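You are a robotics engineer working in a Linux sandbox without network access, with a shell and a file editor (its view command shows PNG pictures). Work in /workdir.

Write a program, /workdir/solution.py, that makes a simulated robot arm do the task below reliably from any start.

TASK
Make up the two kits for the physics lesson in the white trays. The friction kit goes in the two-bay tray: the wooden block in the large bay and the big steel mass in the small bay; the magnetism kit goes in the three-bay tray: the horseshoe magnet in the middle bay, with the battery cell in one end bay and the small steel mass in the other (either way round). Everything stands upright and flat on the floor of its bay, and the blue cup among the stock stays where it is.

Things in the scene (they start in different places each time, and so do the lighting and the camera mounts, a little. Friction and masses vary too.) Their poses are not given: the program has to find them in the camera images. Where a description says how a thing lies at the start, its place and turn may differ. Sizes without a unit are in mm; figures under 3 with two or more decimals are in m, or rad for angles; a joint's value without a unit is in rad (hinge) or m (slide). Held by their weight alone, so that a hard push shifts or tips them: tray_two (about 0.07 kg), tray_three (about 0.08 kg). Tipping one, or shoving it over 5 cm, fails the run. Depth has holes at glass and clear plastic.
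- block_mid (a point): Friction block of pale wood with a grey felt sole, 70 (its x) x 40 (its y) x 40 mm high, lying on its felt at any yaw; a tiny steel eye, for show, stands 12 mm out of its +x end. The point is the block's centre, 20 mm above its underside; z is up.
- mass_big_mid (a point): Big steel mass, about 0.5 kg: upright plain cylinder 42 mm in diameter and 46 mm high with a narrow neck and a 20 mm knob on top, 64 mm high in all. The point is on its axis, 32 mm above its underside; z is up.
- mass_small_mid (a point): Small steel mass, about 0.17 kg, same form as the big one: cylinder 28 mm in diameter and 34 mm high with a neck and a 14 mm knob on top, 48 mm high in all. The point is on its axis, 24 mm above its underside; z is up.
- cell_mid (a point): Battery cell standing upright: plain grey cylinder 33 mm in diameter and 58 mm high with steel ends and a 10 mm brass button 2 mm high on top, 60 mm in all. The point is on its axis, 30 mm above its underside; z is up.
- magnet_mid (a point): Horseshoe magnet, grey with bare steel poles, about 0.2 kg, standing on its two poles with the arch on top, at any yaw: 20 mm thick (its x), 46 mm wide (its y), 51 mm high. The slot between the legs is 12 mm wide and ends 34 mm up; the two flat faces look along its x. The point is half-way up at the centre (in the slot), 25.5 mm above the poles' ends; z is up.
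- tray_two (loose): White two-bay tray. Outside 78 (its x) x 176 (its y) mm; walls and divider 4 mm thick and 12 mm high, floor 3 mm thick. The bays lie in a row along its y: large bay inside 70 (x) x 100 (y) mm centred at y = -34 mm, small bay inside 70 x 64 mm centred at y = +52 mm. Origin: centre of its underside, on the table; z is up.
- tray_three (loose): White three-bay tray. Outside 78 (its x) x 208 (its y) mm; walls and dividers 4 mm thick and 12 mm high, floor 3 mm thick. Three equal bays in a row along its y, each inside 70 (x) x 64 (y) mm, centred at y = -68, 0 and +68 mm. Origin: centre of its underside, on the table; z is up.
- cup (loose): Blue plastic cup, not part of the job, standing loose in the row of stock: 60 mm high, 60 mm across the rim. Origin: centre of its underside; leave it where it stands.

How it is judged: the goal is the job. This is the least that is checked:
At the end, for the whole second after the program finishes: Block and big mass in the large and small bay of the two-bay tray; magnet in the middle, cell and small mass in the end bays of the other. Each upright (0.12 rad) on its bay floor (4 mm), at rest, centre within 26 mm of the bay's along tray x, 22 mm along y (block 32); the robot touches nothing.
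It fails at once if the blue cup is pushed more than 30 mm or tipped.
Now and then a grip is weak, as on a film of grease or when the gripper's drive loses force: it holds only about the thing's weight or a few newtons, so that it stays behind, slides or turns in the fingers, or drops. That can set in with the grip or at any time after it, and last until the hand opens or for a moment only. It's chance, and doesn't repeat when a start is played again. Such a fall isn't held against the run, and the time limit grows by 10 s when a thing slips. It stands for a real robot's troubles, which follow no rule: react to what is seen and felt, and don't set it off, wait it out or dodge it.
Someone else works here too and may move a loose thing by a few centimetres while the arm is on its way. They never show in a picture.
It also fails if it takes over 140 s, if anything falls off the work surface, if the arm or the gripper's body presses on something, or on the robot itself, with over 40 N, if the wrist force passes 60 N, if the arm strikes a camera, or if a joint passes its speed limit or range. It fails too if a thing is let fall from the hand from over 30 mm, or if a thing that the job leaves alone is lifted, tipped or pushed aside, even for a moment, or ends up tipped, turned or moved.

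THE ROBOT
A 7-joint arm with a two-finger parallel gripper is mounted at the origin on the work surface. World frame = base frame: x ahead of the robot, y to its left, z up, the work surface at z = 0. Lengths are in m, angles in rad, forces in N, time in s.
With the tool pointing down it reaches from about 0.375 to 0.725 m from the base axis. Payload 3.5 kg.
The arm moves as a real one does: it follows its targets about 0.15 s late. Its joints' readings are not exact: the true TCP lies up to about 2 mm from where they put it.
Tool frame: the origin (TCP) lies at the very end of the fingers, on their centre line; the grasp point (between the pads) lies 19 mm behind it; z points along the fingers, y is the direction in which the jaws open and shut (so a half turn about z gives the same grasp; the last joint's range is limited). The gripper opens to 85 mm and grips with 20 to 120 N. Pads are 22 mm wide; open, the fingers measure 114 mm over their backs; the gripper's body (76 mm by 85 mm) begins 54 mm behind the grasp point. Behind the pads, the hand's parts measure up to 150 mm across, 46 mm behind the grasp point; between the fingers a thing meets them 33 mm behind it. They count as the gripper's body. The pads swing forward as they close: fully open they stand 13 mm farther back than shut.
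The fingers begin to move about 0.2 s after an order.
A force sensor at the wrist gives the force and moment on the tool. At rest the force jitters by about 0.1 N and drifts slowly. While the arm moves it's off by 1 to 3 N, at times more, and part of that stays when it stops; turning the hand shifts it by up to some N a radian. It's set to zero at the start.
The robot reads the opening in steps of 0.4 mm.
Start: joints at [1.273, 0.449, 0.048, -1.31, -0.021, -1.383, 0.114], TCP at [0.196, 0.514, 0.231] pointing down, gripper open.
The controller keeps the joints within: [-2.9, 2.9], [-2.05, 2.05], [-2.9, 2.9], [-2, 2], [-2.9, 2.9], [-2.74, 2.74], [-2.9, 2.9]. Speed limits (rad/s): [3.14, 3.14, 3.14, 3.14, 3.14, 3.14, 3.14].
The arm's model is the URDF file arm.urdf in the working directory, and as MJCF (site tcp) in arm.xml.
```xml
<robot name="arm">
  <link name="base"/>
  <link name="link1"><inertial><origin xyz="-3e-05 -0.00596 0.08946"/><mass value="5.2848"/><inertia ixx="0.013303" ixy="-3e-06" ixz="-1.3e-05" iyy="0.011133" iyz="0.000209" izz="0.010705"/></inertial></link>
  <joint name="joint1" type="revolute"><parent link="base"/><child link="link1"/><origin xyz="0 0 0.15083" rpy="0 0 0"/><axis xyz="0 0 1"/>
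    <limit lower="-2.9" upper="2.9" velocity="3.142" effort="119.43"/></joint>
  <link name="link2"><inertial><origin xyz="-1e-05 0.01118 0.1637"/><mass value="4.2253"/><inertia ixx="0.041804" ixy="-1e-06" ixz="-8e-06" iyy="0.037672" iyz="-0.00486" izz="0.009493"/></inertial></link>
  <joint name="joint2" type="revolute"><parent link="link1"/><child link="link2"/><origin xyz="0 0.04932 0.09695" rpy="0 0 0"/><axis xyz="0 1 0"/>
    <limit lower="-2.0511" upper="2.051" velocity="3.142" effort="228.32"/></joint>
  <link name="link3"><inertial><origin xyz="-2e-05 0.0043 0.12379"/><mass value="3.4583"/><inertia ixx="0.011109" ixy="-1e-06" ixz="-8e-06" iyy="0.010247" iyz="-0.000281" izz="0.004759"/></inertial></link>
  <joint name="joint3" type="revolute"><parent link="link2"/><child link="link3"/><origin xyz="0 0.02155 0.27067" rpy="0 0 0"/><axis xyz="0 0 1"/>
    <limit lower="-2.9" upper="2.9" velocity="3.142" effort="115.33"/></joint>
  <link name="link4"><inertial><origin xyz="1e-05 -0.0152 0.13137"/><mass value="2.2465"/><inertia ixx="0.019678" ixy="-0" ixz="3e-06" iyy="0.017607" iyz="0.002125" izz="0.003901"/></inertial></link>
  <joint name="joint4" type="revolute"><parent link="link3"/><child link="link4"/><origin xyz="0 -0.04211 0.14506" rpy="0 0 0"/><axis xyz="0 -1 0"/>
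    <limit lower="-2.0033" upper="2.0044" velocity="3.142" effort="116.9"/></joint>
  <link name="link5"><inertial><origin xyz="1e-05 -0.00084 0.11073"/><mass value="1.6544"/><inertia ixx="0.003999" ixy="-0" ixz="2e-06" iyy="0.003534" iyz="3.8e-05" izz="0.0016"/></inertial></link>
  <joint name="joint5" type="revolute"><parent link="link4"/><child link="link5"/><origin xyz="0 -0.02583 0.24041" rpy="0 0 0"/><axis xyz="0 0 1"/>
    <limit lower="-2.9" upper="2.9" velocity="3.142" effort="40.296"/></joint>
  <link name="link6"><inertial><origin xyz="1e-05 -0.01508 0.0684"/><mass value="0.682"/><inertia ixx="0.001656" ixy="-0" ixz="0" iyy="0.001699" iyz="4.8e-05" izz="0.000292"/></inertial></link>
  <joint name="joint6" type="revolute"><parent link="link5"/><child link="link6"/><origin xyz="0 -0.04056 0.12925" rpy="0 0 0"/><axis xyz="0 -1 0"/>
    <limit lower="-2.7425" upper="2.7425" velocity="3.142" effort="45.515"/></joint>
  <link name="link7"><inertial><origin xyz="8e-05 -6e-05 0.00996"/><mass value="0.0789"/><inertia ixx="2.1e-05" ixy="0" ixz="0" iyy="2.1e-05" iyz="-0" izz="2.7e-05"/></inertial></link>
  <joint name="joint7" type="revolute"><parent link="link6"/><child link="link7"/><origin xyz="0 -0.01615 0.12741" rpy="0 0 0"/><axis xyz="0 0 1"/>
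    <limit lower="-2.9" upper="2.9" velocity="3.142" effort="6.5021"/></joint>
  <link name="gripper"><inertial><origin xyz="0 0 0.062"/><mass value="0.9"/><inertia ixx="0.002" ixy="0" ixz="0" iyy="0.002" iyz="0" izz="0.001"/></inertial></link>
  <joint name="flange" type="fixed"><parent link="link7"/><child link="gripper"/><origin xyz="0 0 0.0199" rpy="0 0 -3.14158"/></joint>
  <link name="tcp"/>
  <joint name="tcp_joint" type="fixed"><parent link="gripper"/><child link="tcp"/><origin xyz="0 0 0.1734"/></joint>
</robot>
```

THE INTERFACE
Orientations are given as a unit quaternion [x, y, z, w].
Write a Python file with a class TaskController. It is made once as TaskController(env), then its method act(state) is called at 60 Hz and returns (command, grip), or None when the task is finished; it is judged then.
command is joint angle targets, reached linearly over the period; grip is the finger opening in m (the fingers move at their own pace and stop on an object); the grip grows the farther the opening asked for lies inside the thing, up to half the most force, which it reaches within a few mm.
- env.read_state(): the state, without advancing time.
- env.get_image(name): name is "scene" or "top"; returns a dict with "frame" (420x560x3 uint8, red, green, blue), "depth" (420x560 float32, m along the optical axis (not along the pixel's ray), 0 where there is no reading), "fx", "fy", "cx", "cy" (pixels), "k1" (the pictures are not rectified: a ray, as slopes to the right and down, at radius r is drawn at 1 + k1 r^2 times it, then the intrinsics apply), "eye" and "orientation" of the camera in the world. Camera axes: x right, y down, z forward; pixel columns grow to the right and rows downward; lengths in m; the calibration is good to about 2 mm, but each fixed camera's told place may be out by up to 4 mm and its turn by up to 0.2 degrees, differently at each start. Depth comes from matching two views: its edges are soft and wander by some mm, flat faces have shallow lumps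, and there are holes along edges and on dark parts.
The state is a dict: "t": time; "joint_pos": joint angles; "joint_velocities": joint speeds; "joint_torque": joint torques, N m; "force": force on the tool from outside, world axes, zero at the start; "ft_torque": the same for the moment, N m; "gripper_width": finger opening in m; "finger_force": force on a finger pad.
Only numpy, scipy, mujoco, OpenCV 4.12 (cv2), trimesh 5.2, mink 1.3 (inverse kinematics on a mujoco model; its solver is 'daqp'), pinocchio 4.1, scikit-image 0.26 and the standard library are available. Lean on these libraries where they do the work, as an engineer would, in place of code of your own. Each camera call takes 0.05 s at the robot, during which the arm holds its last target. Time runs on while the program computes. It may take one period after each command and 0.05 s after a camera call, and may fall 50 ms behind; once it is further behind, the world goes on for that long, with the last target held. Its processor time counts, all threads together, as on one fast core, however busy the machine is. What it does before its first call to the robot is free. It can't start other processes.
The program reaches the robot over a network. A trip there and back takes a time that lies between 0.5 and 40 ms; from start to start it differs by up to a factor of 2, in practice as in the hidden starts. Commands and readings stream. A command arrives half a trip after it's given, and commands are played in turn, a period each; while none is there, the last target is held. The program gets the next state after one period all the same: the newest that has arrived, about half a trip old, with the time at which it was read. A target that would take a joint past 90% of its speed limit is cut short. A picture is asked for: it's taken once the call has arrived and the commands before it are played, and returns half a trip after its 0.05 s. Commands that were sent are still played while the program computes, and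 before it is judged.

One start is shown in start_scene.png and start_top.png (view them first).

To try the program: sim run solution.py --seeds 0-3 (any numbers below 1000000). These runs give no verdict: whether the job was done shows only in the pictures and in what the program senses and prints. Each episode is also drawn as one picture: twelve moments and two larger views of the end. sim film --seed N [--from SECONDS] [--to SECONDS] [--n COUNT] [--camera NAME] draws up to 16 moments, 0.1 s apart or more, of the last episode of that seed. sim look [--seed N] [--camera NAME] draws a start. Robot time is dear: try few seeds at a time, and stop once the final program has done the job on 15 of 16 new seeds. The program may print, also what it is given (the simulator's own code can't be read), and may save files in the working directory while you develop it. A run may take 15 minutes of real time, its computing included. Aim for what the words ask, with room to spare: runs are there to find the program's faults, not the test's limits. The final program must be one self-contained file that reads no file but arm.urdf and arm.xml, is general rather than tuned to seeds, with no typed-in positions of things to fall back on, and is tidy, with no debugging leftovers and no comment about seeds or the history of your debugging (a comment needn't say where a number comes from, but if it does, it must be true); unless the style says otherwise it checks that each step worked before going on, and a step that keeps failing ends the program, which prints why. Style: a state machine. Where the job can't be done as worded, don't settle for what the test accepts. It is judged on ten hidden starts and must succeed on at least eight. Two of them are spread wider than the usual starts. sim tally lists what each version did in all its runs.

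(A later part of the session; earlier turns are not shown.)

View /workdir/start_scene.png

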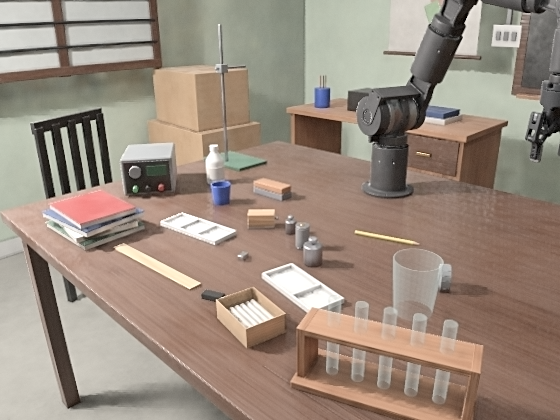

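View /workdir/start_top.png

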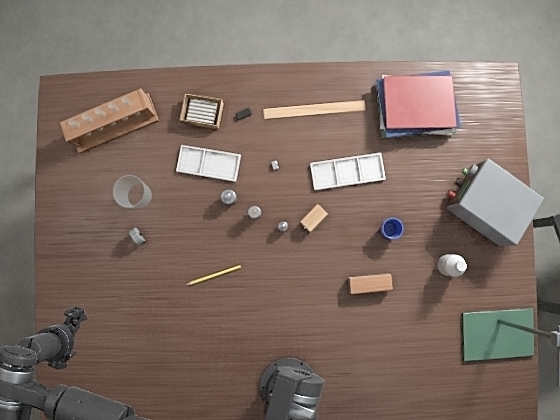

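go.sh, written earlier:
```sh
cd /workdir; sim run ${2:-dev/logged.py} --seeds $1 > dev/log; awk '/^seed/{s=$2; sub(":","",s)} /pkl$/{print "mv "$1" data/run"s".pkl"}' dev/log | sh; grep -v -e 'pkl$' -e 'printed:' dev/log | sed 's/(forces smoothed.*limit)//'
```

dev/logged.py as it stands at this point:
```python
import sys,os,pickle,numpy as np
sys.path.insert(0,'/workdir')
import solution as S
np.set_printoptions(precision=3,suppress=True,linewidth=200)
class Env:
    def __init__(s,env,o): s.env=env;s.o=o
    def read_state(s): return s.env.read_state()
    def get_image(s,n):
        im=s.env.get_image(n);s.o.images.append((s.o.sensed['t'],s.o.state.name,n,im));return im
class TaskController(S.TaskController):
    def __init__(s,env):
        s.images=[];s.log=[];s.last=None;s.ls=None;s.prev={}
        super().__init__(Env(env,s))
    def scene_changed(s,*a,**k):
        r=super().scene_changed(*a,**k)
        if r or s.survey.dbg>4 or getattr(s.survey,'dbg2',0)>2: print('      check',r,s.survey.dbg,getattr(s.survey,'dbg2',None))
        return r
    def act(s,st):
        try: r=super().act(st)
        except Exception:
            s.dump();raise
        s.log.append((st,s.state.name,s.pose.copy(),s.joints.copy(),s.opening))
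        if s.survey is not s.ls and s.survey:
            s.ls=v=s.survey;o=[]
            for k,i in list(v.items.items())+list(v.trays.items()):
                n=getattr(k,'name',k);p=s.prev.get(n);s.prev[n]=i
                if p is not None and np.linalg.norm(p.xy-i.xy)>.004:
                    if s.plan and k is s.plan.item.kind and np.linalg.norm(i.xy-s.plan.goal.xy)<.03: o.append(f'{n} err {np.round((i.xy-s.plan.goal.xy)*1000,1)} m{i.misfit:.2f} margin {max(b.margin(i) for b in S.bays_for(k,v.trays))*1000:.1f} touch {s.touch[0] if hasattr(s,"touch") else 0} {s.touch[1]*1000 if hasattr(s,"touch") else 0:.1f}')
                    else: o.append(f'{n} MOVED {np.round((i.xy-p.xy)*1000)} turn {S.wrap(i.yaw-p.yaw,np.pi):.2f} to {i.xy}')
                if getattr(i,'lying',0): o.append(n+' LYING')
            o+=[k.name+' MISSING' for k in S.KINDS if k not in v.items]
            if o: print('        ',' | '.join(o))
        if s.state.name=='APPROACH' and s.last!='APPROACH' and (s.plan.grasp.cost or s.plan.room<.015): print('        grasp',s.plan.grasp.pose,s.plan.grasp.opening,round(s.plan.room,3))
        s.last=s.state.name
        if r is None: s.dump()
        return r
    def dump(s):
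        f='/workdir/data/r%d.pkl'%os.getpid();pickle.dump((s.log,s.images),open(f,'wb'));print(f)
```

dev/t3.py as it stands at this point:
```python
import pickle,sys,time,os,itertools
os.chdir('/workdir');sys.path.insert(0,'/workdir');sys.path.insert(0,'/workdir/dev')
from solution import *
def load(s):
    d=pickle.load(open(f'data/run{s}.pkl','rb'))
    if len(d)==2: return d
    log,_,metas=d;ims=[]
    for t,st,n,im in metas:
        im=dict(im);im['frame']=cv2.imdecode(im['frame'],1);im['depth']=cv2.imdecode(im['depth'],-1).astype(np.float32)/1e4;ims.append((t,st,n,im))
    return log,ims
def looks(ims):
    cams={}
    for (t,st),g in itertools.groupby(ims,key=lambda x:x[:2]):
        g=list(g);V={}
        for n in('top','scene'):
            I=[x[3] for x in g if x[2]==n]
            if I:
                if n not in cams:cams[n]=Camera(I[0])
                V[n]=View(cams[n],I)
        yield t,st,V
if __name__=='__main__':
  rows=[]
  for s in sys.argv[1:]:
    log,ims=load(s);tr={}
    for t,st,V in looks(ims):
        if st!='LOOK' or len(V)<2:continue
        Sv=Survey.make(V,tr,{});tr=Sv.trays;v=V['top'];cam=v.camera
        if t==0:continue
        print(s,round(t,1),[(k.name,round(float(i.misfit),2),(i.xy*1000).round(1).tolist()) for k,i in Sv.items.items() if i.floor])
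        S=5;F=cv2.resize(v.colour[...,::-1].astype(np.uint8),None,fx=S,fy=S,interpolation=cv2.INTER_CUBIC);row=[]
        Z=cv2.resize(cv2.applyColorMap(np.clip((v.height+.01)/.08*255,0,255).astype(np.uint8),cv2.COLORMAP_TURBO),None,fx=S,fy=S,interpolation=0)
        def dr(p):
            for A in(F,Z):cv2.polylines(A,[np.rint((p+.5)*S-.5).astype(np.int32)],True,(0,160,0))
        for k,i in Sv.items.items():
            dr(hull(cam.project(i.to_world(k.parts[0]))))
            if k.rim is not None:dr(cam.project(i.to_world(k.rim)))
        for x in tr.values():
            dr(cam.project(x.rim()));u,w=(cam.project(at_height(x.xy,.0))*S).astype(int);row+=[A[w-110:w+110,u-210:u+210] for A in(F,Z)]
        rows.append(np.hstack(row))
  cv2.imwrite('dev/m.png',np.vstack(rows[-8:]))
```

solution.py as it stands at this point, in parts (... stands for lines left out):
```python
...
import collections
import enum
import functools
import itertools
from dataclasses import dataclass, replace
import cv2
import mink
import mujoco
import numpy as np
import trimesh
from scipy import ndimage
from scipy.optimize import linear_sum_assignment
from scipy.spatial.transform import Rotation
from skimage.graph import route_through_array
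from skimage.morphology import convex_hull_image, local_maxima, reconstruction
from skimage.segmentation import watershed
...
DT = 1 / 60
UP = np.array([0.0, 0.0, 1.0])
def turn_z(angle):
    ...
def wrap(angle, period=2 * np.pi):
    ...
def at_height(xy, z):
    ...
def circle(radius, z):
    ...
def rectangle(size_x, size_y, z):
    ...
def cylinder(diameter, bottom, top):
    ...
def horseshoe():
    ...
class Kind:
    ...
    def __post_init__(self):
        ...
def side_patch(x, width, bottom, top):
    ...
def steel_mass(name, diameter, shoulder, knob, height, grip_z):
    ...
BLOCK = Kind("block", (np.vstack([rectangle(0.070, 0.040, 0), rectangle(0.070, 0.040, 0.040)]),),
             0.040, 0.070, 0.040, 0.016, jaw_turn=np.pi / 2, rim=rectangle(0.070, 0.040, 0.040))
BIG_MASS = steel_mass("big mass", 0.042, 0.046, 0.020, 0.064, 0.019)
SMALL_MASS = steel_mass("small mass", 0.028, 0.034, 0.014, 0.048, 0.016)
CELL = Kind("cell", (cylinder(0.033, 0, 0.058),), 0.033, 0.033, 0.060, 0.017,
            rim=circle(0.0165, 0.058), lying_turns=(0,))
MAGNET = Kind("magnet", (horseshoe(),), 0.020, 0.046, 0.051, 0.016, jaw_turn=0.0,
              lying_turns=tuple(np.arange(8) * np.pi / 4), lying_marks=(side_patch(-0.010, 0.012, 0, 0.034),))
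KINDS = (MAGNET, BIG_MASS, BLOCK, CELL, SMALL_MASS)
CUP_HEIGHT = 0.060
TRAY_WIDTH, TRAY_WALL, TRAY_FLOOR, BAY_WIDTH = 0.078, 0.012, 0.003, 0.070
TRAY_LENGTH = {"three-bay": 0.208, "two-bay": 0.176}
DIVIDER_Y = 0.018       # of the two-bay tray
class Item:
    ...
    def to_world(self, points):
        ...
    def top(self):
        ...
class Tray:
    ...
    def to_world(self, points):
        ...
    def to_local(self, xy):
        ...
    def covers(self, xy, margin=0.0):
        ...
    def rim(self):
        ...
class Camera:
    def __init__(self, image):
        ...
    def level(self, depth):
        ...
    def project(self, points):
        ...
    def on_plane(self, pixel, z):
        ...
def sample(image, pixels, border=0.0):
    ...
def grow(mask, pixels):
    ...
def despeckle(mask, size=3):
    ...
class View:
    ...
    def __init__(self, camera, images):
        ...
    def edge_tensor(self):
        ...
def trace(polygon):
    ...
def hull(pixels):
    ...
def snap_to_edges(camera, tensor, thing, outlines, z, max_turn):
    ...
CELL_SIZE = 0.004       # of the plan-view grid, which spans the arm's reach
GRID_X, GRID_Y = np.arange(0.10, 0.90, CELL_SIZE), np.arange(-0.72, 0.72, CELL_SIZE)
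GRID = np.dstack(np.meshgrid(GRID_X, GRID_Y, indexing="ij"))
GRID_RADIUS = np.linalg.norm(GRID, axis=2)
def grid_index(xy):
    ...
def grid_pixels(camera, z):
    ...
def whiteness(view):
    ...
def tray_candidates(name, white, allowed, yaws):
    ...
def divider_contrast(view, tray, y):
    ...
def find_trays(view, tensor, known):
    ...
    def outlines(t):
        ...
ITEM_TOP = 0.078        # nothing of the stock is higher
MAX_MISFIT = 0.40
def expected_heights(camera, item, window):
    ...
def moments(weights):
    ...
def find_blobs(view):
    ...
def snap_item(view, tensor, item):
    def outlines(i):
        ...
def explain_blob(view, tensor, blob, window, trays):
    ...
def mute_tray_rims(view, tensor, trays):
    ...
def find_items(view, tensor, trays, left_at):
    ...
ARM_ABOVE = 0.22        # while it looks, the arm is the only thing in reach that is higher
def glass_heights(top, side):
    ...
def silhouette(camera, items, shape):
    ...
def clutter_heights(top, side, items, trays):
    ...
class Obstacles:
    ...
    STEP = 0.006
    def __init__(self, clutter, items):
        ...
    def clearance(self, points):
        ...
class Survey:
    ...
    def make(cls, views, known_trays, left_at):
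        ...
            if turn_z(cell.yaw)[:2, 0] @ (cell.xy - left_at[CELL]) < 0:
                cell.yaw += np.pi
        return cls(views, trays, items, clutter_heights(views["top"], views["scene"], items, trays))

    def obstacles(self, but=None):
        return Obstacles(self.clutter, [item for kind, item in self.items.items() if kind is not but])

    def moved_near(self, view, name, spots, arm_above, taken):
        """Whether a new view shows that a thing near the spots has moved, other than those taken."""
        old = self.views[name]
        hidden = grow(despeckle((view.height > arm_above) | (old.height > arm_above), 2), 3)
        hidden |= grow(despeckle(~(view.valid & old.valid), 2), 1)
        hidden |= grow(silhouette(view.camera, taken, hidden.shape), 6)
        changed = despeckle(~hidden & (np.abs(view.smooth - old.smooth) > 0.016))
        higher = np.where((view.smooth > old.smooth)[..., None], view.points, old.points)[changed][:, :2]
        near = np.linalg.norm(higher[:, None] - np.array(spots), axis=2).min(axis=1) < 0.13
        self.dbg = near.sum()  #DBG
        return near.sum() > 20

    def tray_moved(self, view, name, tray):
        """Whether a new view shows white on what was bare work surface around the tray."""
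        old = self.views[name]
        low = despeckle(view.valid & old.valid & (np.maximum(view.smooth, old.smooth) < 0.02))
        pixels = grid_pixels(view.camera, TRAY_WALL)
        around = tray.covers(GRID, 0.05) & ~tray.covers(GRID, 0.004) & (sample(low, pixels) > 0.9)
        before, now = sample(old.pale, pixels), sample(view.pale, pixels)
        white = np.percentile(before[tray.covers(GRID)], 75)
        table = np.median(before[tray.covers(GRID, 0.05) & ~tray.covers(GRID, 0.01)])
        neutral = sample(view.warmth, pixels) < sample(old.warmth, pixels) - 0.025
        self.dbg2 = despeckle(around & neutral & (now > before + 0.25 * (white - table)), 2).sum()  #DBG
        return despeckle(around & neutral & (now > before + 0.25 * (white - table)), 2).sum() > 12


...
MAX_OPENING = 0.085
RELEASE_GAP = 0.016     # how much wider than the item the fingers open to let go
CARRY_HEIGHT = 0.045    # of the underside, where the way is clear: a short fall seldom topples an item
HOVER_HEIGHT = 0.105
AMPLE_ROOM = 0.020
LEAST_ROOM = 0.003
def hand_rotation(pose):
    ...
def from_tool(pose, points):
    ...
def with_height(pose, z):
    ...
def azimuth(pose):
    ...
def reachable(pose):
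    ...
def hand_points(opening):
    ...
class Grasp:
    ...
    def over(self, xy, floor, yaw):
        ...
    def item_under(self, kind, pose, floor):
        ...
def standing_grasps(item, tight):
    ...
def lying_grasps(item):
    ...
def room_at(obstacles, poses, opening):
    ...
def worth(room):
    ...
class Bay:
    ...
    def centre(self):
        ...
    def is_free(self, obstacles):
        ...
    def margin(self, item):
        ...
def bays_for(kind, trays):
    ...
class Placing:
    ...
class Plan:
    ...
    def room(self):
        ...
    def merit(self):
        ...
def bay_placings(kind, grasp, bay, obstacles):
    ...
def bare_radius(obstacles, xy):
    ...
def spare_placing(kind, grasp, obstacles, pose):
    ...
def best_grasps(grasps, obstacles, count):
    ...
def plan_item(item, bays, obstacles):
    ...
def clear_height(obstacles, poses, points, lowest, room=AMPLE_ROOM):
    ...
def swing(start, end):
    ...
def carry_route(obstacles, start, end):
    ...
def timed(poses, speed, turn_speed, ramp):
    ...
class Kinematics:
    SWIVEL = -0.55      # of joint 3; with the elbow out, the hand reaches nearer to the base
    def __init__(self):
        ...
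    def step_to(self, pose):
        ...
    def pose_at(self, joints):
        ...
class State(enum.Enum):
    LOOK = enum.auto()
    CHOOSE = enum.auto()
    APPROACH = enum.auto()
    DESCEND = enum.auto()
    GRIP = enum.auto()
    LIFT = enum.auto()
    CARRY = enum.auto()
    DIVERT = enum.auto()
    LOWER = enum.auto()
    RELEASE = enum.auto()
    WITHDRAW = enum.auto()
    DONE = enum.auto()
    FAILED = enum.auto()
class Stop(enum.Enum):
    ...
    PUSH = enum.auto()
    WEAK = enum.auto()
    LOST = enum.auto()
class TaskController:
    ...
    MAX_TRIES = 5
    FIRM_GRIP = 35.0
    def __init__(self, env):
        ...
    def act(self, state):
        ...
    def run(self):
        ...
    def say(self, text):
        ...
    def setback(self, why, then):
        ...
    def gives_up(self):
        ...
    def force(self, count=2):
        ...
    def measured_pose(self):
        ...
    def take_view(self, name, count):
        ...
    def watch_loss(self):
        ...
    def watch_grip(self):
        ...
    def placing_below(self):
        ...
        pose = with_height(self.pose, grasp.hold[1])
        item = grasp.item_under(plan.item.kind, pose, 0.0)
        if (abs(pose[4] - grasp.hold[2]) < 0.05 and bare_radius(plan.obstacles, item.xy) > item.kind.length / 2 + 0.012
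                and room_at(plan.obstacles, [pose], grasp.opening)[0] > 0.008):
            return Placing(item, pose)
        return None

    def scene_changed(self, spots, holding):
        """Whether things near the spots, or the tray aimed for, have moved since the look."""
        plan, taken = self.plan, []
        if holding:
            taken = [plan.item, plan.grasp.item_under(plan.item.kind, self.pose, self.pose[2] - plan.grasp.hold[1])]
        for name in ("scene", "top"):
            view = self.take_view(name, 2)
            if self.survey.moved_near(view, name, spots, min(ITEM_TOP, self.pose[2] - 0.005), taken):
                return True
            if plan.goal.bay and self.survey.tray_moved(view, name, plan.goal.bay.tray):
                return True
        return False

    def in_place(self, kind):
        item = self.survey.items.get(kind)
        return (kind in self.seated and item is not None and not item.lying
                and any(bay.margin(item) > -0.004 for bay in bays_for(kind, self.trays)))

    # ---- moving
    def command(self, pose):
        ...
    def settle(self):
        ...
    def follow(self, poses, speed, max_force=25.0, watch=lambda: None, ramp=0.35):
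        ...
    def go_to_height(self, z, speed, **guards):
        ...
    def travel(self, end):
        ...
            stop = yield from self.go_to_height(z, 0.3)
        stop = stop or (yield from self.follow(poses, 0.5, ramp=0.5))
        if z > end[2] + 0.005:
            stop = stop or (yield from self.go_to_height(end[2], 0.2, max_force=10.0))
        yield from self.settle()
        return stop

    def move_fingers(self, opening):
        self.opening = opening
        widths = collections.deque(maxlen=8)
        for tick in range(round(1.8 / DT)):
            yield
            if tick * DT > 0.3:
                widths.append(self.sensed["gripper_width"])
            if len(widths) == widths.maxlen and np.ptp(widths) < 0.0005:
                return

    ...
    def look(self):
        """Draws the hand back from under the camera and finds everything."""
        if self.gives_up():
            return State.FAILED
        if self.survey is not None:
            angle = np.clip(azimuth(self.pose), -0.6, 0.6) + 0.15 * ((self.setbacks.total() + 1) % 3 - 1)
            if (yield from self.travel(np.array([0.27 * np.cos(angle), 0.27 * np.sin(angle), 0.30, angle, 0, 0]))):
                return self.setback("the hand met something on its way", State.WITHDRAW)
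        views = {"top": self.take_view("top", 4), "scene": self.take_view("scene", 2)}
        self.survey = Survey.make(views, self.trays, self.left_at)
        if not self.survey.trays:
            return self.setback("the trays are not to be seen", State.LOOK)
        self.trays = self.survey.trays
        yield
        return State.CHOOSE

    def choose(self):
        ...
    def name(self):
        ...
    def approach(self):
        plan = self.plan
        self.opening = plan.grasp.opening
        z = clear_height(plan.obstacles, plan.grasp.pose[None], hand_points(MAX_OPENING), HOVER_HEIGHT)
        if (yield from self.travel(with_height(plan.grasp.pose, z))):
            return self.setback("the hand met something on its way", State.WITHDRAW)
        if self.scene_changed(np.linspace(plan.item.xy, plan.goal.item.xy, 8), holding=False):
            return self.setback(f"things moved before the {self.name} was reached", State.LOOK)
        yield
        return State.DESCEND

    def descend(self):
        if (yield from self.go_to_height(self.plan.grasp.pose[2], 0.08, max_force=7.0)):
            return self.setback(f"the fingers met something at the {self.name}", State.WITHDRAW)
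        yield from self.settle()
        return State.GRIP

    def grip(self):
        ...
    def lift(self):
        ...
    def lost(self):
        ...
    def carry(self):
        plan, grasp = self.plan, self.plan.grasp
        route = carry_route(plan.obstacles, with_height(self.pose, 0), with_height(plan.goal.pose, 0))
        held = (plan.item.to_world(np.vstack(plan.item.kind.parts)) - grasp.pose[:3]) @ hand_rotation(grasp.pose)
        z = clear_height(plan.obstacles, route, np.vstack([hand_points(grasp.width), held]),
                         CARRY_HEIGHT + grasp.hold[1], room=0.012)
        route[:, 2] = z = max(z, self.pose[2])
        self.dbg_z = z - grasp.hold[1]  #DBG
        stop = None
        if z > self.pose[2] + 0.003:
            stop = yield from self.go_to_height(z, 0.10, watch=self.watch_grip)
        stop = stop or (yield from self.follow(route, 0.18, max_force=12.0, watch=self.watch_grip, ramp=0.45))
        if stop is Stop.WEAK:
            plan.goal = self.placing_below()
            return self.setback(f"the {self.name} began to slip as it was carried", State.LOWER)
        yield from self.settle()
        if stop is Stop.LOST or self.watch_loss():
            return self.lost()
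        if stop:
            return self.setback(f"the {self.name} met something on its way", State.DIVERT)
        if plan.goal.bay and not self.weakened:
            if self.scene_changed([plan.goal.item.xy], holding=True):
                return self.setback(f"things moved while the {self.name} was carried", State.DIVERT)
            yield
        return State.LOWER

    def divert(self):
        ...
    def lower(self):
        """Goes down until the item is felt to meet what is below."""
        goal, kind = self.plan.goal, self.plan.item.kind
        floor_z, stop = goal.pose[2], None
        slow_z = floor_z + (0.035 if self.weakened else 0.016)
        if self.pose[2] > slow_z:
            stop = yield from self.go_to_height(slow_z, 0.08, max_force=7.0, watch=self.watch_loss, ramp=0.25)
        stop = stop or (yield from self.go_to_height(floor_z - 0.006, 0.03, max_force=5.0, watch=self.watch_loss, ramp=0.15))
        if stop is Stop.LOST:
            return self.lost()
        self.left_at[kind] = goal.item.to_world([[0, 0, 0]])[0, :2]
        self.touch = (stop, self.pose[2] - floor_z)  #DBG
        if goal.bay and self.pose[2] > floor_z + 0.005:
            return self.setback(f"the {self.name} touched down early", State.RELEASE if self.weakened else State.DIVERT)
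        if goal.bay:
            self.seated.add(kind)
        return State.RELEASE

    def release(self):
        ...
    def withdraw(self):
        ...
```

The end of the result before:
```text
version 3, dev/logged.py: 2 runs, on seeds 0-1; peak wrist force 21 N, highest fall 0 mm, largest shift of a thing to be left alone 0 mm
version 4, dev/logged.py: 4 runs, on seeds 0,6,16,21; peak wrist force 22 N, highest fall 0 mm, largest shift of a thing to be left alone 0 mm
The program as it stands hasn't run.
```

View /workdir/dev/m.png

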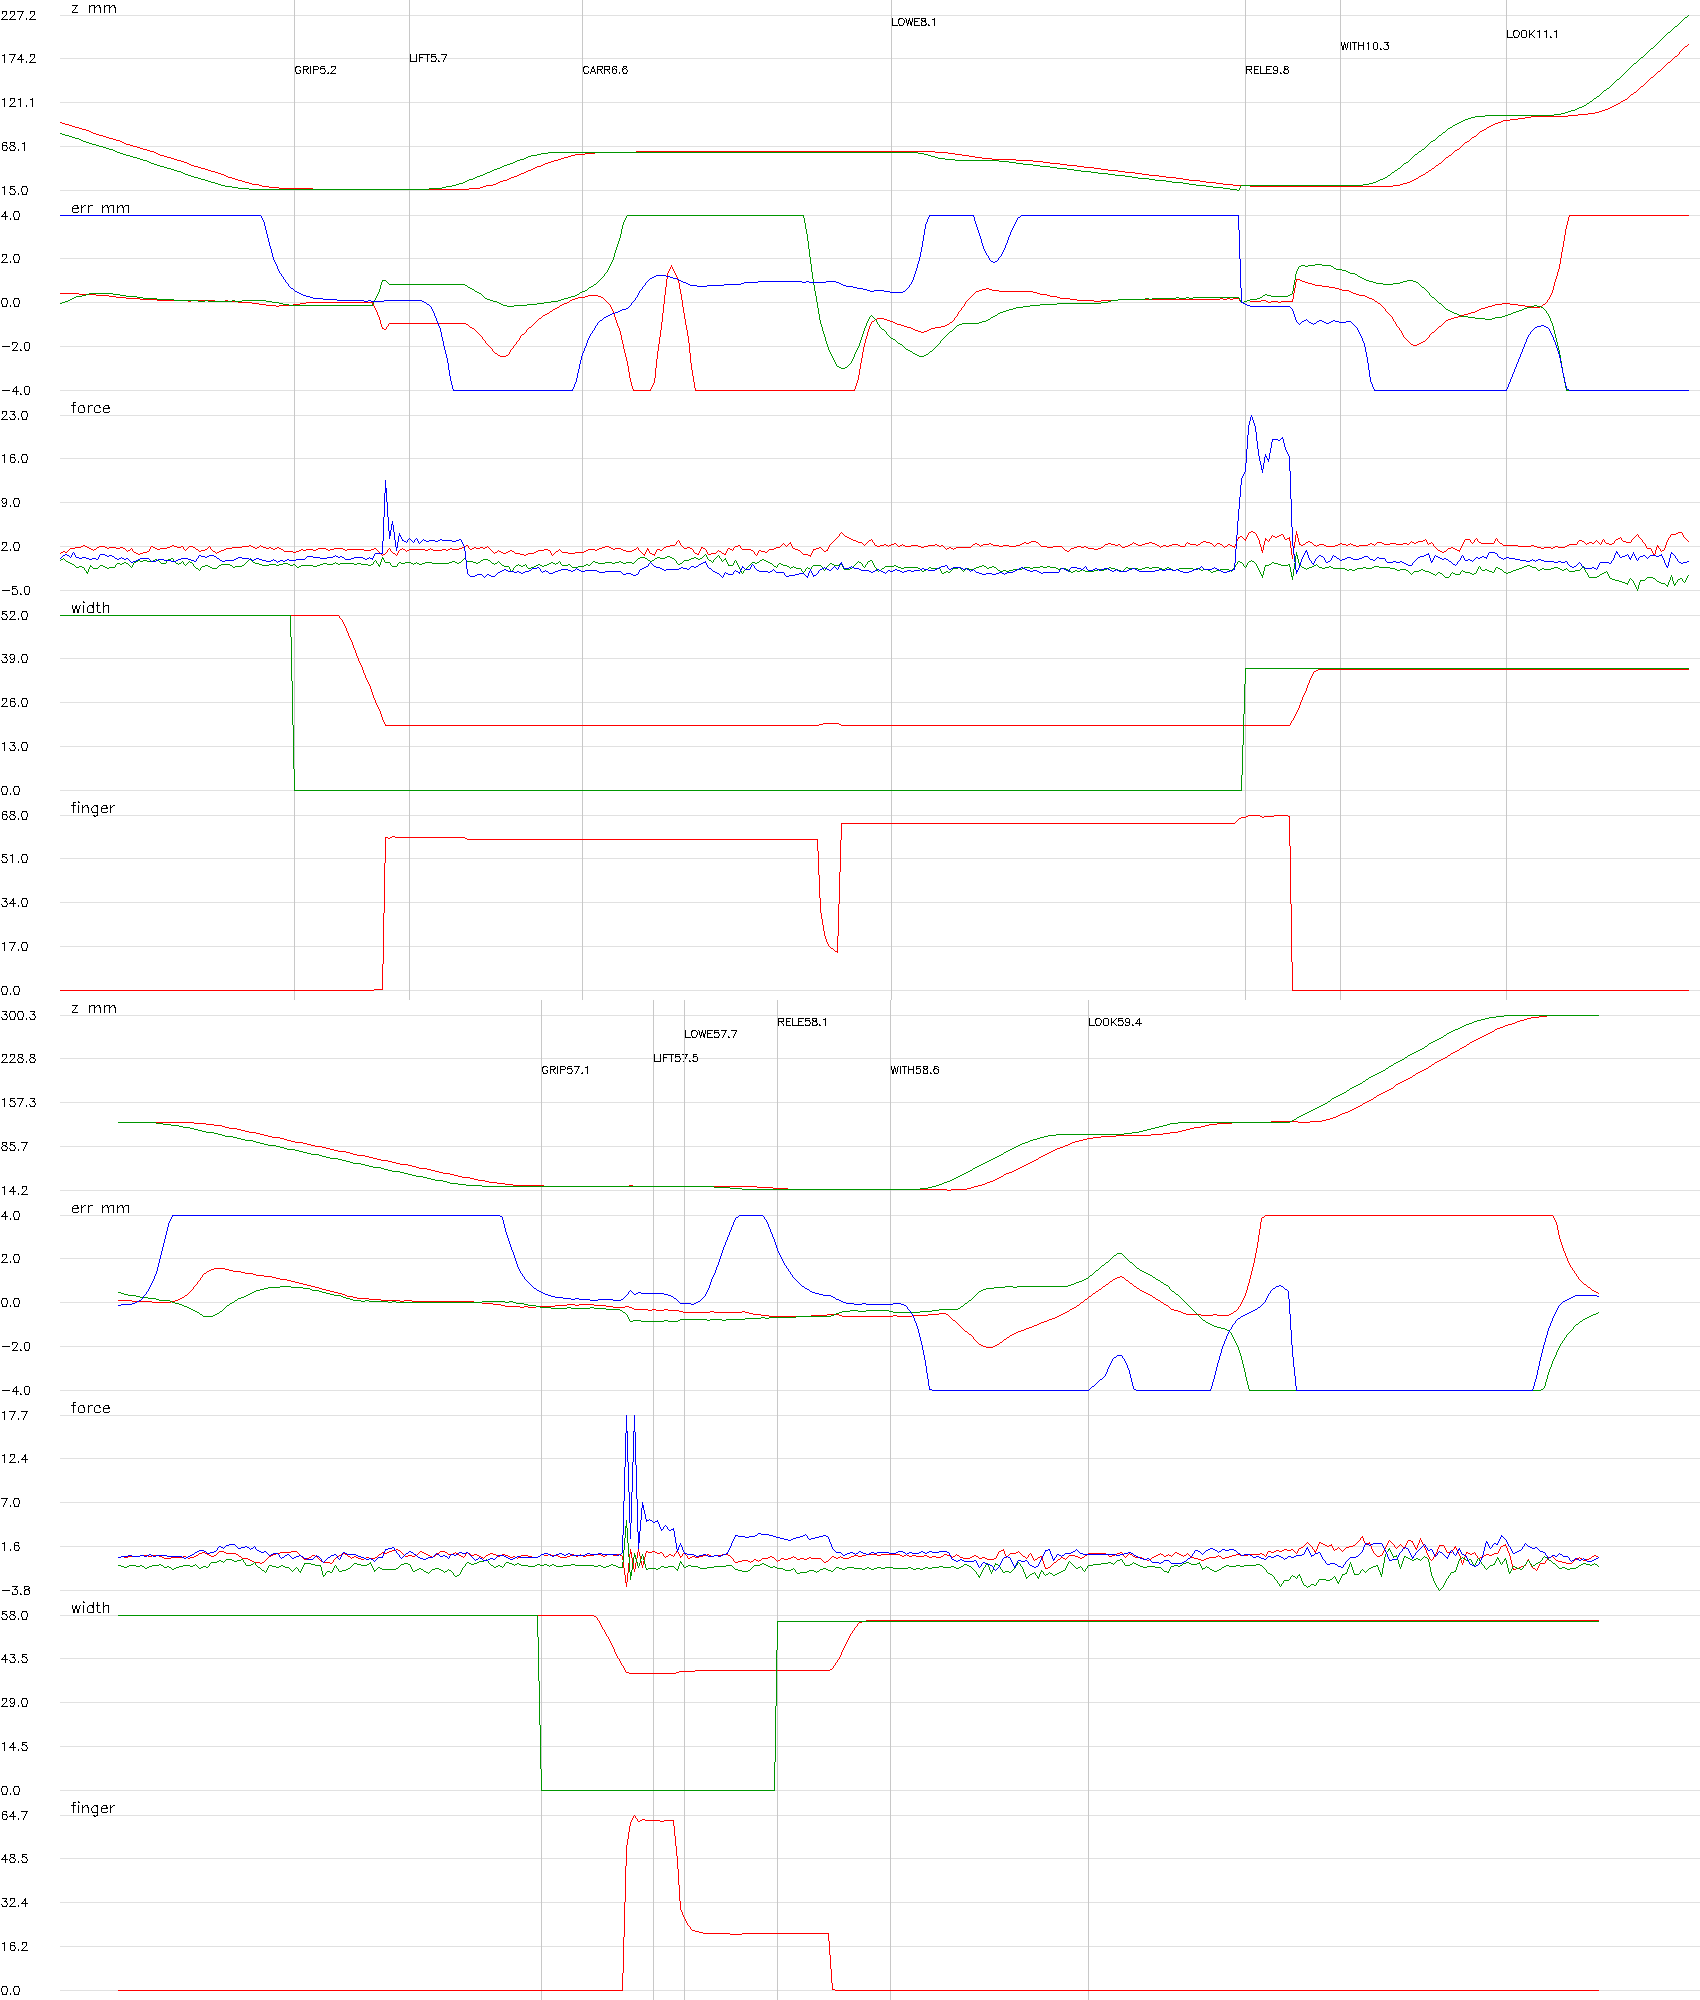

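```bash
cd /workdir; python - <<'E'
s=open('solution.py').read()
def rep(a,b):
    global s
    assert s.count(a)==1,(s.count(a),a)
    s=s.replace(a,b)
def between(a,b,new):
    global s
    i=s.index(a);j=s.index(b,i) if b else len(s)
    s=s[:i]+new+s[j:]
between('    def moved_near','    def tray_moved','''    def comparable(self, view, name, arm_above):
        """The pixels that have depth, and are clear of the arm, both in a new view and at the look."""
        old = self.views[name]
        arm = grow(despeckle((view.height > arm_above) | (old.height > arm_above), 2), 3)
        return ~arm & ~grow(despeckle(~(view.valid & old.valid), 2), 1)

    def moved_near(self, view, name, usable, spots):
        """Whether a new view shows that a thing near the spots has moved since the look."""
        old = self.views[name]
        changed = despeckle(usable & (np.abs(view.smooth - old.smooth) > 0.016))
        higher = np.where((view.smooth > old.smooth)[..., None], view.points, old.points)[changed][:, :2]
        near = np.linalg.norm(higher[:, None] - np.array(spots), axis=2).min(axis=1) < 0.13
        self.dbg = near.sum()  #DBG
        return near.sum() > 25

    def item_moved(self, view, name, usable, item):
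        """Whether a new view shows the item nearer or farther than at the look; None if it is hidden."""
        old = self.views[name]
        outline = silhouette(view.camera, [item], usable.shape)
        own = outline & (np.linalg.norm(old.points[..., :2] - item.xy, axis=2) < item.kind.length / 2 + 0.012)
        own = ~grow(~own, 1) & usable & (old.smooth > 0.012)
        if own.sum() < 0.25 * outline.sum():
            return None
        change = np.abs(view.depth - old.depth)[own]
        self.dbg3 = np.percentile(change, 70)  #DBG
        return bool(np.percentile(change, 70) > 0.013)

''')
between('    def scene_changed','    def in_place','''    def scene_changed(self, holding):
        """Whether anything that the plan depends on has moved since the look.

        None if nothing seems to have, but the item to be picked up is hidden from both cameras.
        """
        plan, survey, confirmed = self.plan, self.survey, holding
        for name in ("scene", "top"):
            view = self.take_view(name, 2)
            usable = survey.comparable(view, name, min(ITEM_TOP, self.pose[2] - 0.005))
            if holding:
                held = plan.grasp.item_under(plan.item.kind, self.pose, self.pose[2] - plan.grasp.hold[1])
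                usable &= ~grow(silhouette(view.camera, [plan.item, held], usable.shape), 6)
                moved, spots = False, [plan.goal.item.xy]
            else:
                moved = survey.item_moved(view, name, usable, plan.item)
                spots = np.linspace(plan.item.xy, plan.goal.item.xy, 8)
            if (moved or survey.moved_near(view, name, usable, spots)
                    or (plan.goal.bay and survey.tray_moved(view, name, plan.goal.bay.tray))):
                return True
            confirmed |= moved is not None
        return False if confirmed else None

''')
between('''        if self.survey is not None:
            angle''','''        views = {"top"''','''        if self.survey is not None and (yield from self.draw_back()):
            return self.setback("the hand met something on its way", State.WITHDRAW)
''')
rep('''    def move_fingers(self''','''    def draw_back(self):
        """Takes the hand out from under the top camera; after a setback to a slightly different place."""
        angle = np.clip(azimuth(self.pose), -0.6, 0.6) + 0.15 * ((self.setbacks.total() + 1) % 3 - 1)
        return (yield from self.travel(np.array([0.27 * np.cos(angle), 0.27 * np.sin(angle), 0.30, angle, 0, 0])))

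    def move_fingers(self''')
rep('"""Draws the hand back from under the camera and finds everything."""','"""Finds the trays, the items and whatever else stands about."""')
between('''        if (yield from self.travel(with_height(plan.grasp.pose, z))):''','    def descend','''        hover = with_height(plan.grasp.pose, z)
        stop = yield from self.travel(hover)
        changed = not stop and self.scene_changed(holding=False)
        if changed is None:
            stop = yield from self.draw_back()
            changed = not stop and self.scene_changed(holding=False)
            if not (stop or changed):
                stop = yield from self.travel(hover)
        if stop:
            return self.setback("the hand met something on its way", State.WITHDRAW)
        if changed:
            return self.setback(f"things moved before the {self.name} was reached", State.LOOK)
        yield
        return State.DESCEND

''')
rep("self.scene_changed([plan.goal.item.xy], holding=True)","self.scene_changed(holding=True)")
rep('''        if goal.bay and self.pose[2] > floor_z + 0.005:''','''        if goal.bay and not stop:
            return self.setback(f"the {self.name} was not felt to touch down", State.RELEASE)
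        if goal.bay and self.pose[2] > floor_z + 0.0065:''')
open('solution.py','w').write(s)
s=open('dev/logged.py').read()
s=s.replace("if r or s.survey.dbg>4","if r is not False or s.survey.dbg>10").replace("r,s.survey.dbg,","r,getattr(s.survey,'dbg',None),getattr(s.survey,'dbg3',None),")
open('dev/logged.py','w').write(s)
E
cat > dev/t5.py <<'E'
from t3 import *
import copy
def shifted(view,pts,d,c):
    "synthetic move of a thing by d"
    cam=view.camera;m=np.zeros(view.valid.shape,np.uint8);cv2.fillConvexPoly(m,np.rint(hull(cam.project(pts))).astype(np.int32),1);m=grow(m,2)&(view.height<.075)
    sh=np.rint(cam.project(c+d)-cam.project(c)).astype(int);dz=d@cam.rot[:,2]
    col=view.colour.copy();dep=view.depth*view.valid;ring=grow(m,4)&~m
    d2=dep.copy();d2[m]=(-cam.eye[2]/cam.rays[...,2])[m];col[m]=np.median(view.colour[ring],0)
    v,u=np.nonzero(m);ok=view.height[v+sh[1],u+sh[0]]<.075;v,u=v[ok],u[ok];col[v+sh[1],u+sh[0]]=view.colour[v,u];d2[v+sh[1],u+sh[0]]=(dep[v,u]+dz)*(dep[v,u]>0)
    d2[~view.valid]=0
    return View(cam,[{'frame':col,'depth':d2}]*2)
for s in sys.argv[1:]:
    log,ims=load(s);tr={};T=np.array([l[0]['t'] for l in log])
    for t,st,V in looks(ims):
        if st=='LOOK':Sv=Survey.make(V,tr,{});tr=Sv.trays;continue
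        if len(V)<2:continue
        pose=log[np.searchsorted(T,t)][2];o=''
        U={n:Sv.comparable(V[n],n,min(ITEM_TOP,pose[2]-.005)) for n in V}
        dirs=[.02*np.array([np.cos(a),np.sin(a),0]) for a in np.arange(8)*np.pi/4]
        if st=='APPROACH':
            it=min(Sv.items.values(),key=lambda i:np.linalg.norm(i.xy-pose[:2]));o+=it.kind.name[:5]
            for n in V:
                Sv.dbg3=0;r=Sv.item_moved(V[n],n,U[n],it);Sv.moved_near(V[n],n,U[n],[it.xy]);o+=f' {n}:{r} {Sv.dbg3*1000:.1f} {Sv.dbg}'
            o+=' synth '
            for d in dirs:
                W={n:shifted(V[n],it.to_world(np.vstack(it.kind.parts)),d,at_height(it.xy,.03)) for n in V}
                o+=str(sum(bool(Sv.item_moved(W[n],n,U[n],it) or Sv.moved_near(W[n],n,U[n],[it.xy])) for n in V))
        else:
            x=min(tr.values(),key=lambda i:np.linalg.norm(i.xy-pose[:2]));o+=x.name
            for n in V:Sv.tray_moved(V[n],n,x);o+=f' {n}:{Sv.dbg2}'
            o+=' synth'
            for d in dirs:
                r=[]
                for n in V:Sv.tray_moved(shifted(V[n],np.vstack([x.rim(),x.rim()*[1,1,0]]),d,at_height(x.xy,.01)),n,x);r.append(int(Sv.dbg2))
                o+=f' {r[0]}/{r[1]}'
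        print(s,round(t,1),o)
E
python dev/t5.py 0 6 16 21
```

```text
0 3.3 magne top:None 0.0 0 scene:False 5.1 0 synth 11111111
0 15.2 magne top:None 0.0 0 scene:False 3.2 0 synth 11111111
0 20.2 three-bay top:0 scene:0 synth 10/143 6/99 4/46 97/124 155/158 155/128 85/51 58/96
0 27.2 big m top:None 0.0 0 scene:False 3.3 12 synth 11111211
0 31.9 two-bay top:0 scene:0 synth 85/144 79/131 25/98 127/181 195/185 197/191 91/112 111/157
0 38.7 block top:False 3.1 0 scene:False 2.9 0 synth 22222222
0 44.8 two-bay top:0 scene:0 synth 4/135 0/126 0/91 34/91 79/55 83/103 61/52 44/117
0 52.6 cell top:None 0.0 0 scene:False 3.1 0 synth 21111222
0 59.5 three-bay top:0 scene:0 synth 110/146 67/126 0/109 122/98 179/90 182/112 86/78 121/127
0 66.7 small top:None 0.0 0 scene:False 3.4 0 synth 11111111
0 72.7 three-bay top:0 scene:0 synth 68/145 104/112 91/66 78/75 51/49 22/77 0/74 52/113
6 3.2 magne top:None 0.0 0 scene:False 3.5 0 synth 11111111
6 8.2 three-bay top:0 scene:0 synth 24/305 25/248 0/76 69/86 166/153 173/180 87/135 79/226
6 15.9 big m top:False 3.3 0 scene:False 2.2 0 synth 22222222
6 21.0 two-bay top:0 scene:0 synth 163/135 98/120 0/20 118/53 168/97 171/120 96/98 175/175
6 28.6 cell top:None 0.0 0 scene:False 3.4 0 synth 11111111
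6 33.3 three-bay top:0 scene:0 synth 34/296 42/253 33/95 61/66 72/89 64/144 0/112 20/212
6 40.3 small top:None 0.0 0 scene:False 4.3 0 synth 11111111
6 45.1 three-bay top:0 scene:0 synth 111/299 117/263 26/107 98/97 172/99 181/150 85/90 140/211
6 52.5 block top:None 0.0 0 scene:False 5.6 0 synth 22222222
6 60.9 two-bay top:0 scene:0 synth 36/131 29/123 0/20 58/18 91/14 125/44 89/55 81/140
16 8.2 magne top:None 0.0 0 scene:False 4.9 0 synth 11111111
16 15.8 three-bay top:0 scene:0 synth 66/232 41/222 0/109 171/190 213/155 201/134 97/67 103/226
16 22.7 big m top:None 0.0 0 scene:False 3.1 14 synth 11111111
16 27.8 two-bay top:0 scene:0 synth 73/178 60/179 19/89 175/77 207/32 179/31 89/69 98/181
16 35.4 block top:None 0.0 0 scene:False 3.0 0 synth 22222222
16 43.2 two-bay top:0 scene:0 synth 0/146 21/164 25/74 40/60 42/32 43/22 42/22 28/157
16 51.0 small top:None 0.0 0 scene:False 4.1 0 synth 11111111
16 59.2 three-bay top:0 scene:0 synth 0/213 0/217 14/98 67/137 69/81 74/118 53/60 30/219
16 66.7 cell top:None 0.0 0 scene:False 2.2 0 synth 11111111
16 76.5 cell top:None 0.0 0 scene:False 2.5 0 synth 11111111
16 81.1 three-bay top:0 scene:0 synth 102/221 48/244 0/101 91/104 127/35 140/66 97/38 135/215
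21 3.2 big m top:None 0.0 0 scene:False 3.3 0 synth 11111111
21 8.6 two-bay top:0 scene:0 synth 81/148 78/139 32/64 129/138 194/149 198/190 93/101 114/95
21 15.7 cell top:None 0.0 0 scene:False 2.6 0 synth 11111111
21 21.7 three-bay top:0 scene:0 synth 76/146 61/68 0/79 135/183 203/158 202/178 79/83 105/153
21 28.8 magne top:None 0.0 0 scene:False 3.2 0 synth 11111111
21 35.3 three-bay top:0 scene:0 synth 4/136 4/47 4/60 50/73 64/55 84/87 57/53 57/109
21 42.7 small top:None 0.0 12 scene:False 2.8 0 synth 11111111
21 47.6 three-bay top:0 scene:0 synth 38/105 57/61 85/71 77/95 37/54 21/101 0/73 8/114
21 54.9 block top:None 0.0 0 scene:False 4.8 0 synth 22222222
21 63.9 block top:None 0.0 0 scene:False 4.1 0 synth 22222222
21 71.3 two-bay top:0 scene:0 synth 40/123 66/136 58/71 96/84 104/32 72/102 0/71 24/72
```

```bash
cd /workdir; cat > dev/topple.py <<'E'
import sys,os
sys.path.insert(0,'/workdir/dev')
import logged,numpy as np
S=logged.S
class TaskController(logged.TaskController):
    todo=None
    def choose(s):
        if s.todo is None:
            names=[['cell','magnet'],['small mass','big mass']][int(s.survey.items[S.BLOCK].xy[0]*1000)%2 if not os.path.exists('/workdir/dev/pick') else int(open('/workdir/dev/pick').read())]
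            s.todo=set(names);S.KINDS_=S.KINDS;s.skip=[k for k in S.KINDS if k.name not in names];print(names)
        return (yield from super().choose())
    def in_place(s,k): return k in s.skip or super().in_place(k)
    def carry(s):
        p=s.plan
        if s.name in s.todo:
            p.goal=S.spare_placing(p.item.kind,p.grasp,p.obstacles,s.pose)
        return (yield from super().carry())
    def lower(s):
        p=s.plan
        if s.name not in s.todo: return (yield from super().lower())
        s.todo.discard(s.name);q=s.pose.copy();k=p.item.kind
        if k is S.MAGNET: q[5]=.5
        else: q[4]=.85
        yield from s.follow([q],.1)
        yield from s.go_to_height(.012,.03,max_force=5.)
        yield from s.move_fingers(.075)
        r=s.lost();s.left_at[k]=S.from_tool(s.pose,np.array([[0,0,k.grip_z]]))[0,:2];print('   foot',s.left_at[k],'pose',s.pose)
        return r
E
echo 0 > dev/pick; sh dev/go.sh 2,13 dev/topple.py; echo 1 > dev/pick; sh dev/go.sh 4,19 dev/topple.py
```

```text
seed 2: ran (127.7 s, 6.67 s of it while the program computed)
  peaks : {'wrist_N': 25.33, 'joint_speed': 0.81}; upsets: ['block was moved 19 mm at 15.2 s']
    ['cell', 'magnet']
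       1.3 s  fetching the magnet
       9.9 s  the magnet slipped out
       foot [0.356 0.324] pose [ 0.364  0.324  0.019  1.536 -0.     0.5  ]
             magnet err [16.2 -0.7] m0.34 margin -261.9 carry 45 touch 0.0 | magnet LYING
      14.0 s  fetching the cell
          check True 290 0.004782653 None
      16.1 s  things moved before the cell was reached
             block MOVED [17. -9.] turn 0.00 to [0.554 0.016] | magnet MISSING
      19.0 s  fetching the cell
      28.2 s  the cell slipped out
       foot [ 0.521 -0.305] pose [ 0.532 -0.299  0.022  0.511  0.852  0.   ]
             cell LYING | magnet MOVED [ -45. -773.] turn -1.38 to [ 0.335 -0.45 ]
      31.9 s  fetching the cell, which has fallen over
            grasp [ 0.551 -0.287  0.006  0.485  0.     0.   ] 0.065 0.02
             cell err [ 1.2 -1.4] m0.19 margin -480.0 carry 45 touch 0.3 | cell LYING | magnet MISSING
      43.7 s  fetching the cell, which has fallen over
          check None 0 None None
             cell err [1.3 1.9] m0.12 margin -471.0 carry 45 touch 0.0 | magnet MOVED [ 45. 773.] turn 1.39 to [0.38  0.323] | magnet LYING
      61.8 s  fetching the cell
             cell err [-0.8  1. ] m0.09 margin 14.5 carry 45 touch 0.4 | magnet LYING
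      76.4 s  fetching the magnet, which has fallen over
            grasp [0.378 0.324 0.006 0.001 0.    0.   ] 0.078 0.02
          check None 0 None None
             magnet MOVED [-213. -910.] turn -1.37 to [ 0.168 -0.586] | magnet LYING
      91.1 s  no way to fetch and place: magnet
             magnet MOVED [-15. -44.] turn 1.08 to [ 0.152 -0.631]
      92.7 s  no way to fetch and place: magnet
      94.5 s  no way to fetch and place: magnet
             magnet err [-0.3  2.3] m0.36 margin -271.8 carry 45 touch 0.6 | magnet LYING
      96.0 s  fetching the magnet, which has fallen over
          check None 0 None None
     107.5 s  the magnet began to slip as it was carried
     113.3 s  fetching the magnet
             magnet err [-0.5  6.6] m0.08 margin 2.0 carry 45 touch 0.7
     126.2 s  both kits are made up
seed 13: ran (102.47 s, 3.94 s of it while the program computed)
  peaks : {'wrist_N': 20.92, 'joint_speed': 0.83}; upsets: ['block was moved 32 mm at 2.2 s']
    ['cell', 'magnet']
       1.2 s  fetching the magnet
      10.4 s  the magnet slipped out
       foot [0.43  0.029] pose [0.436 0.024 0.019 0.852 0.    0.5  ]
             block MOVED [-17. -27.] turn -0.01 to [0.542 0.235] | magnet err [ 8.9 -8.8] m0.39 margin -236.4 carry 45 touch 0.0 | magnet LYING
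      14.0 s  fetching the cell
      23.3 s  the cell slipped out
       foot [ 0.491 -0.248] pose [ 0.504 -0.25   0.025 -0.213  0.848  0.   ]
             cell err [22.6 -1.1] m0.12 margin -90.2 carry 45 touch 0.0 | cell LYING | magnet LYING
      26.7 s  fetching the magnet, which has fallen over
            grasp [ 0.443  0.017  0.011 -0.691  0.785  0.   ] 0.078 0.008
             cell LYING
      39.0 s  fetching the magnet
             magnet err [-2.2  5.4] m0.11 margin 9.0 carry 45 touch 0.6 | cell LYING
      51.9 s  fetching the cell, which has fallen over
            grasp [ 0.525 -0.252  0.006 -0.207  0.     0.   ] 0.065 0.02
             cell err [-2.  -1.3] m0.14 margin -106.2 carry 45 touch 0.3 | cell LYING
      64.0 s  fetching the cell, which has fallen over
            grasp [ 0.503 -0.26   0.006  1.106  0.     0.   ] 0.065 0.02
             cell err [-0.4  0.6] m0.11 margin -102.7 carry 45 touch 0.3 | cell LYING
      75.7 s  fetching the cell, which has fallen over
            grasp [ 0.504 -0.27   0.011  1.089  0.785  0.   ] 0.065 0.01
      89.0 s  fetching the cell
             cell err [1. 2.] m0.11 margin 13.4 carry 45 touch 0.6
     100.8 s  both kits are made up
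seed 2 drawn, picture: /workdir/pics/film_30_2.png
seed 13 drawn, picture: /workdir/pics/film_30_13.png
2 run
seed 4: stopped at 150.01 s: out of time (150.01 s, 4.27 s of it while the program computed)
  peaks : {'wrist_N': 33.16, 'joint_speed': 0.75}
    ['small mass', 'big mass']
       1.2 s  fetching the big mass
      11.0 s  the big mass slipped out
       foot [ 0.385 -0.29 ] pose [ 0.4   -0.288  0.031  0.16   0.852  0.003]
             big mass MOVED [44.  2.] turn 0.92 to [ 0.434 -0.282] | big mass LYING
      14.1 s  fetching the big mass, which has fallen over
             big mass err [-2.6  0.4] m0.10 margin -239.1 carry 45 touch -2.9
      26.7 s  fetching the big mass
             big mass err [-0.4  0.9] m0.10 margin 9.8 carry 45 touch 0.6
      39.1 s  fetching the small mass
      47.8 s  the small mass slipped out
       foot [ 0.412 -0.086] pose [ 0.424 -0.084  0.023  0.185  0.851  0.001]
             small mass err [17.7  5.6] m0.13 margin -158.2 carry 45 touch 0.6 | small mass LYING
      50.9 s  fetching the small mass, which has fallen over
            grasp [ 0.441 -0.078  0.015  0.124  0.     0.   ] 0.06 0.02
             small mass err [-4.4  4.3] m0.13 margin -170.0 carry 45 touch 0.3 | small mass LYING
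      62.5 s  fetching the small mass, which has fallen over
            grasp [ 0.431 -0.081  0.006  1.088  0.     0.   ] 0.06 0.02
             small mass LYING
      74.2 s  fetching the small mass, which has fallen over
            grasp [ 0.437 -0.082  0.006  1.581  0.     0.   ] 0.06 0.02
             small mass LYING
      86.1 s  fetching the small mass, which has fallen over
            grasp [ 0.431 -0.084  0.006  1.149  0.     0.   ] 0.06 0.02
      90.6 s  the small mass began to slip as it was lifted
             small mass LYING
      94.9 s  fetching the small mass, which has fallen over
            grasp [ 0.428 -0.081  0.006  0.996  0.     0.   ] 0.06 0.02
             small mass err [-5.4  5.2] m0.17 margin -175.9 carry 45 touch 0.3 | small mass LYING
     106.4 s  fetching the small mass, which has fallen over
            grasp [ 0.418 -0.08   0.006  1.272  0.     0.   ] 0.06 0.02
             small mass LYING
     117.8 s  fetching the small mass, which has fallen over
            grasp [ 0.417 -0.081  0.006  1.248  0.     0.   ] 0.06 0.02
             small mass LYING
     129.4 s  fetching the small mass, which has fallen over
            grasp [ 0.419 -0.08   0.006  1.119  0.     0.   ] 0.06 0.02
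             small mass LYING
     140.8 s  fetching the small mass, which has fallen over
            grasp [ 0.416 -0.08   0.006  1.299  0.     0.   ] 0.06 0.02
seed 19: ran (74.63 s, 2.71 s of it while the program computed)
  peaks : {'wrist_N': 21.14, 'joint_speed': 0.82}
    ['small mass', 'big mass']
       1.0 s  fetching the big mass
      10.2 s  the big mass slipped out
       foot [ 0.53  -0.041] pose [ 0.544 -0.036  0.027  0.324  0.851  0.   ]
             big mass MOVED [30. 19.] turn -0.89 to [ 0.58  -0.019] | big mass LYING
      13.4 s  fetching the small mass
      17.6 s  the small mass began to slip as it was lifted
      19.7 s  the small mass slipped out
       foot [ 0.438 -0.281] pose [ 0.449 -0.285  0.019 -0.369  0.846 -0.001]
             big mass LYING | cell MOVED [25. 16.] turn -0.09 to [ 0.546 -0.228] | small mass err [-12.9   8.8] m0.12 margin -216.4 carry 45 touch 0.0
      23.1 s  fetching the small mass
             small mass err [-0.3  6.5] m0.18 margin 11.6 carry 45 touch 0.8 | big mass LYING
      35.7 s  fetching the big mass, which has fallen over
            grasp [ 0.571 -0.022  0.006  0.321  0.     0.   ] 0.07400000000000001 0.02
             big mass err [ 0.9 -0.2] m0.18 margin -285.1 carry 45 touch 0.6 | big mass LYING
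      47.6 s  fetching the big mass, which has fallen over
             big mass err [1.4 4.4] m0.14 margin -280.6 carry 45 touch 3.6
      60.2 s  fetching the big mass
             big mass err [-3.2  3.2] m0.10 margin 7.7 carry 45 touch 1.2
      73.2 s  both kits are made up
seed 4 drawn, picture: /workdir/pics/film_32_4.png
seed 19 drawn, picture: /workdir/pics/film_32_19.png
2 run
```

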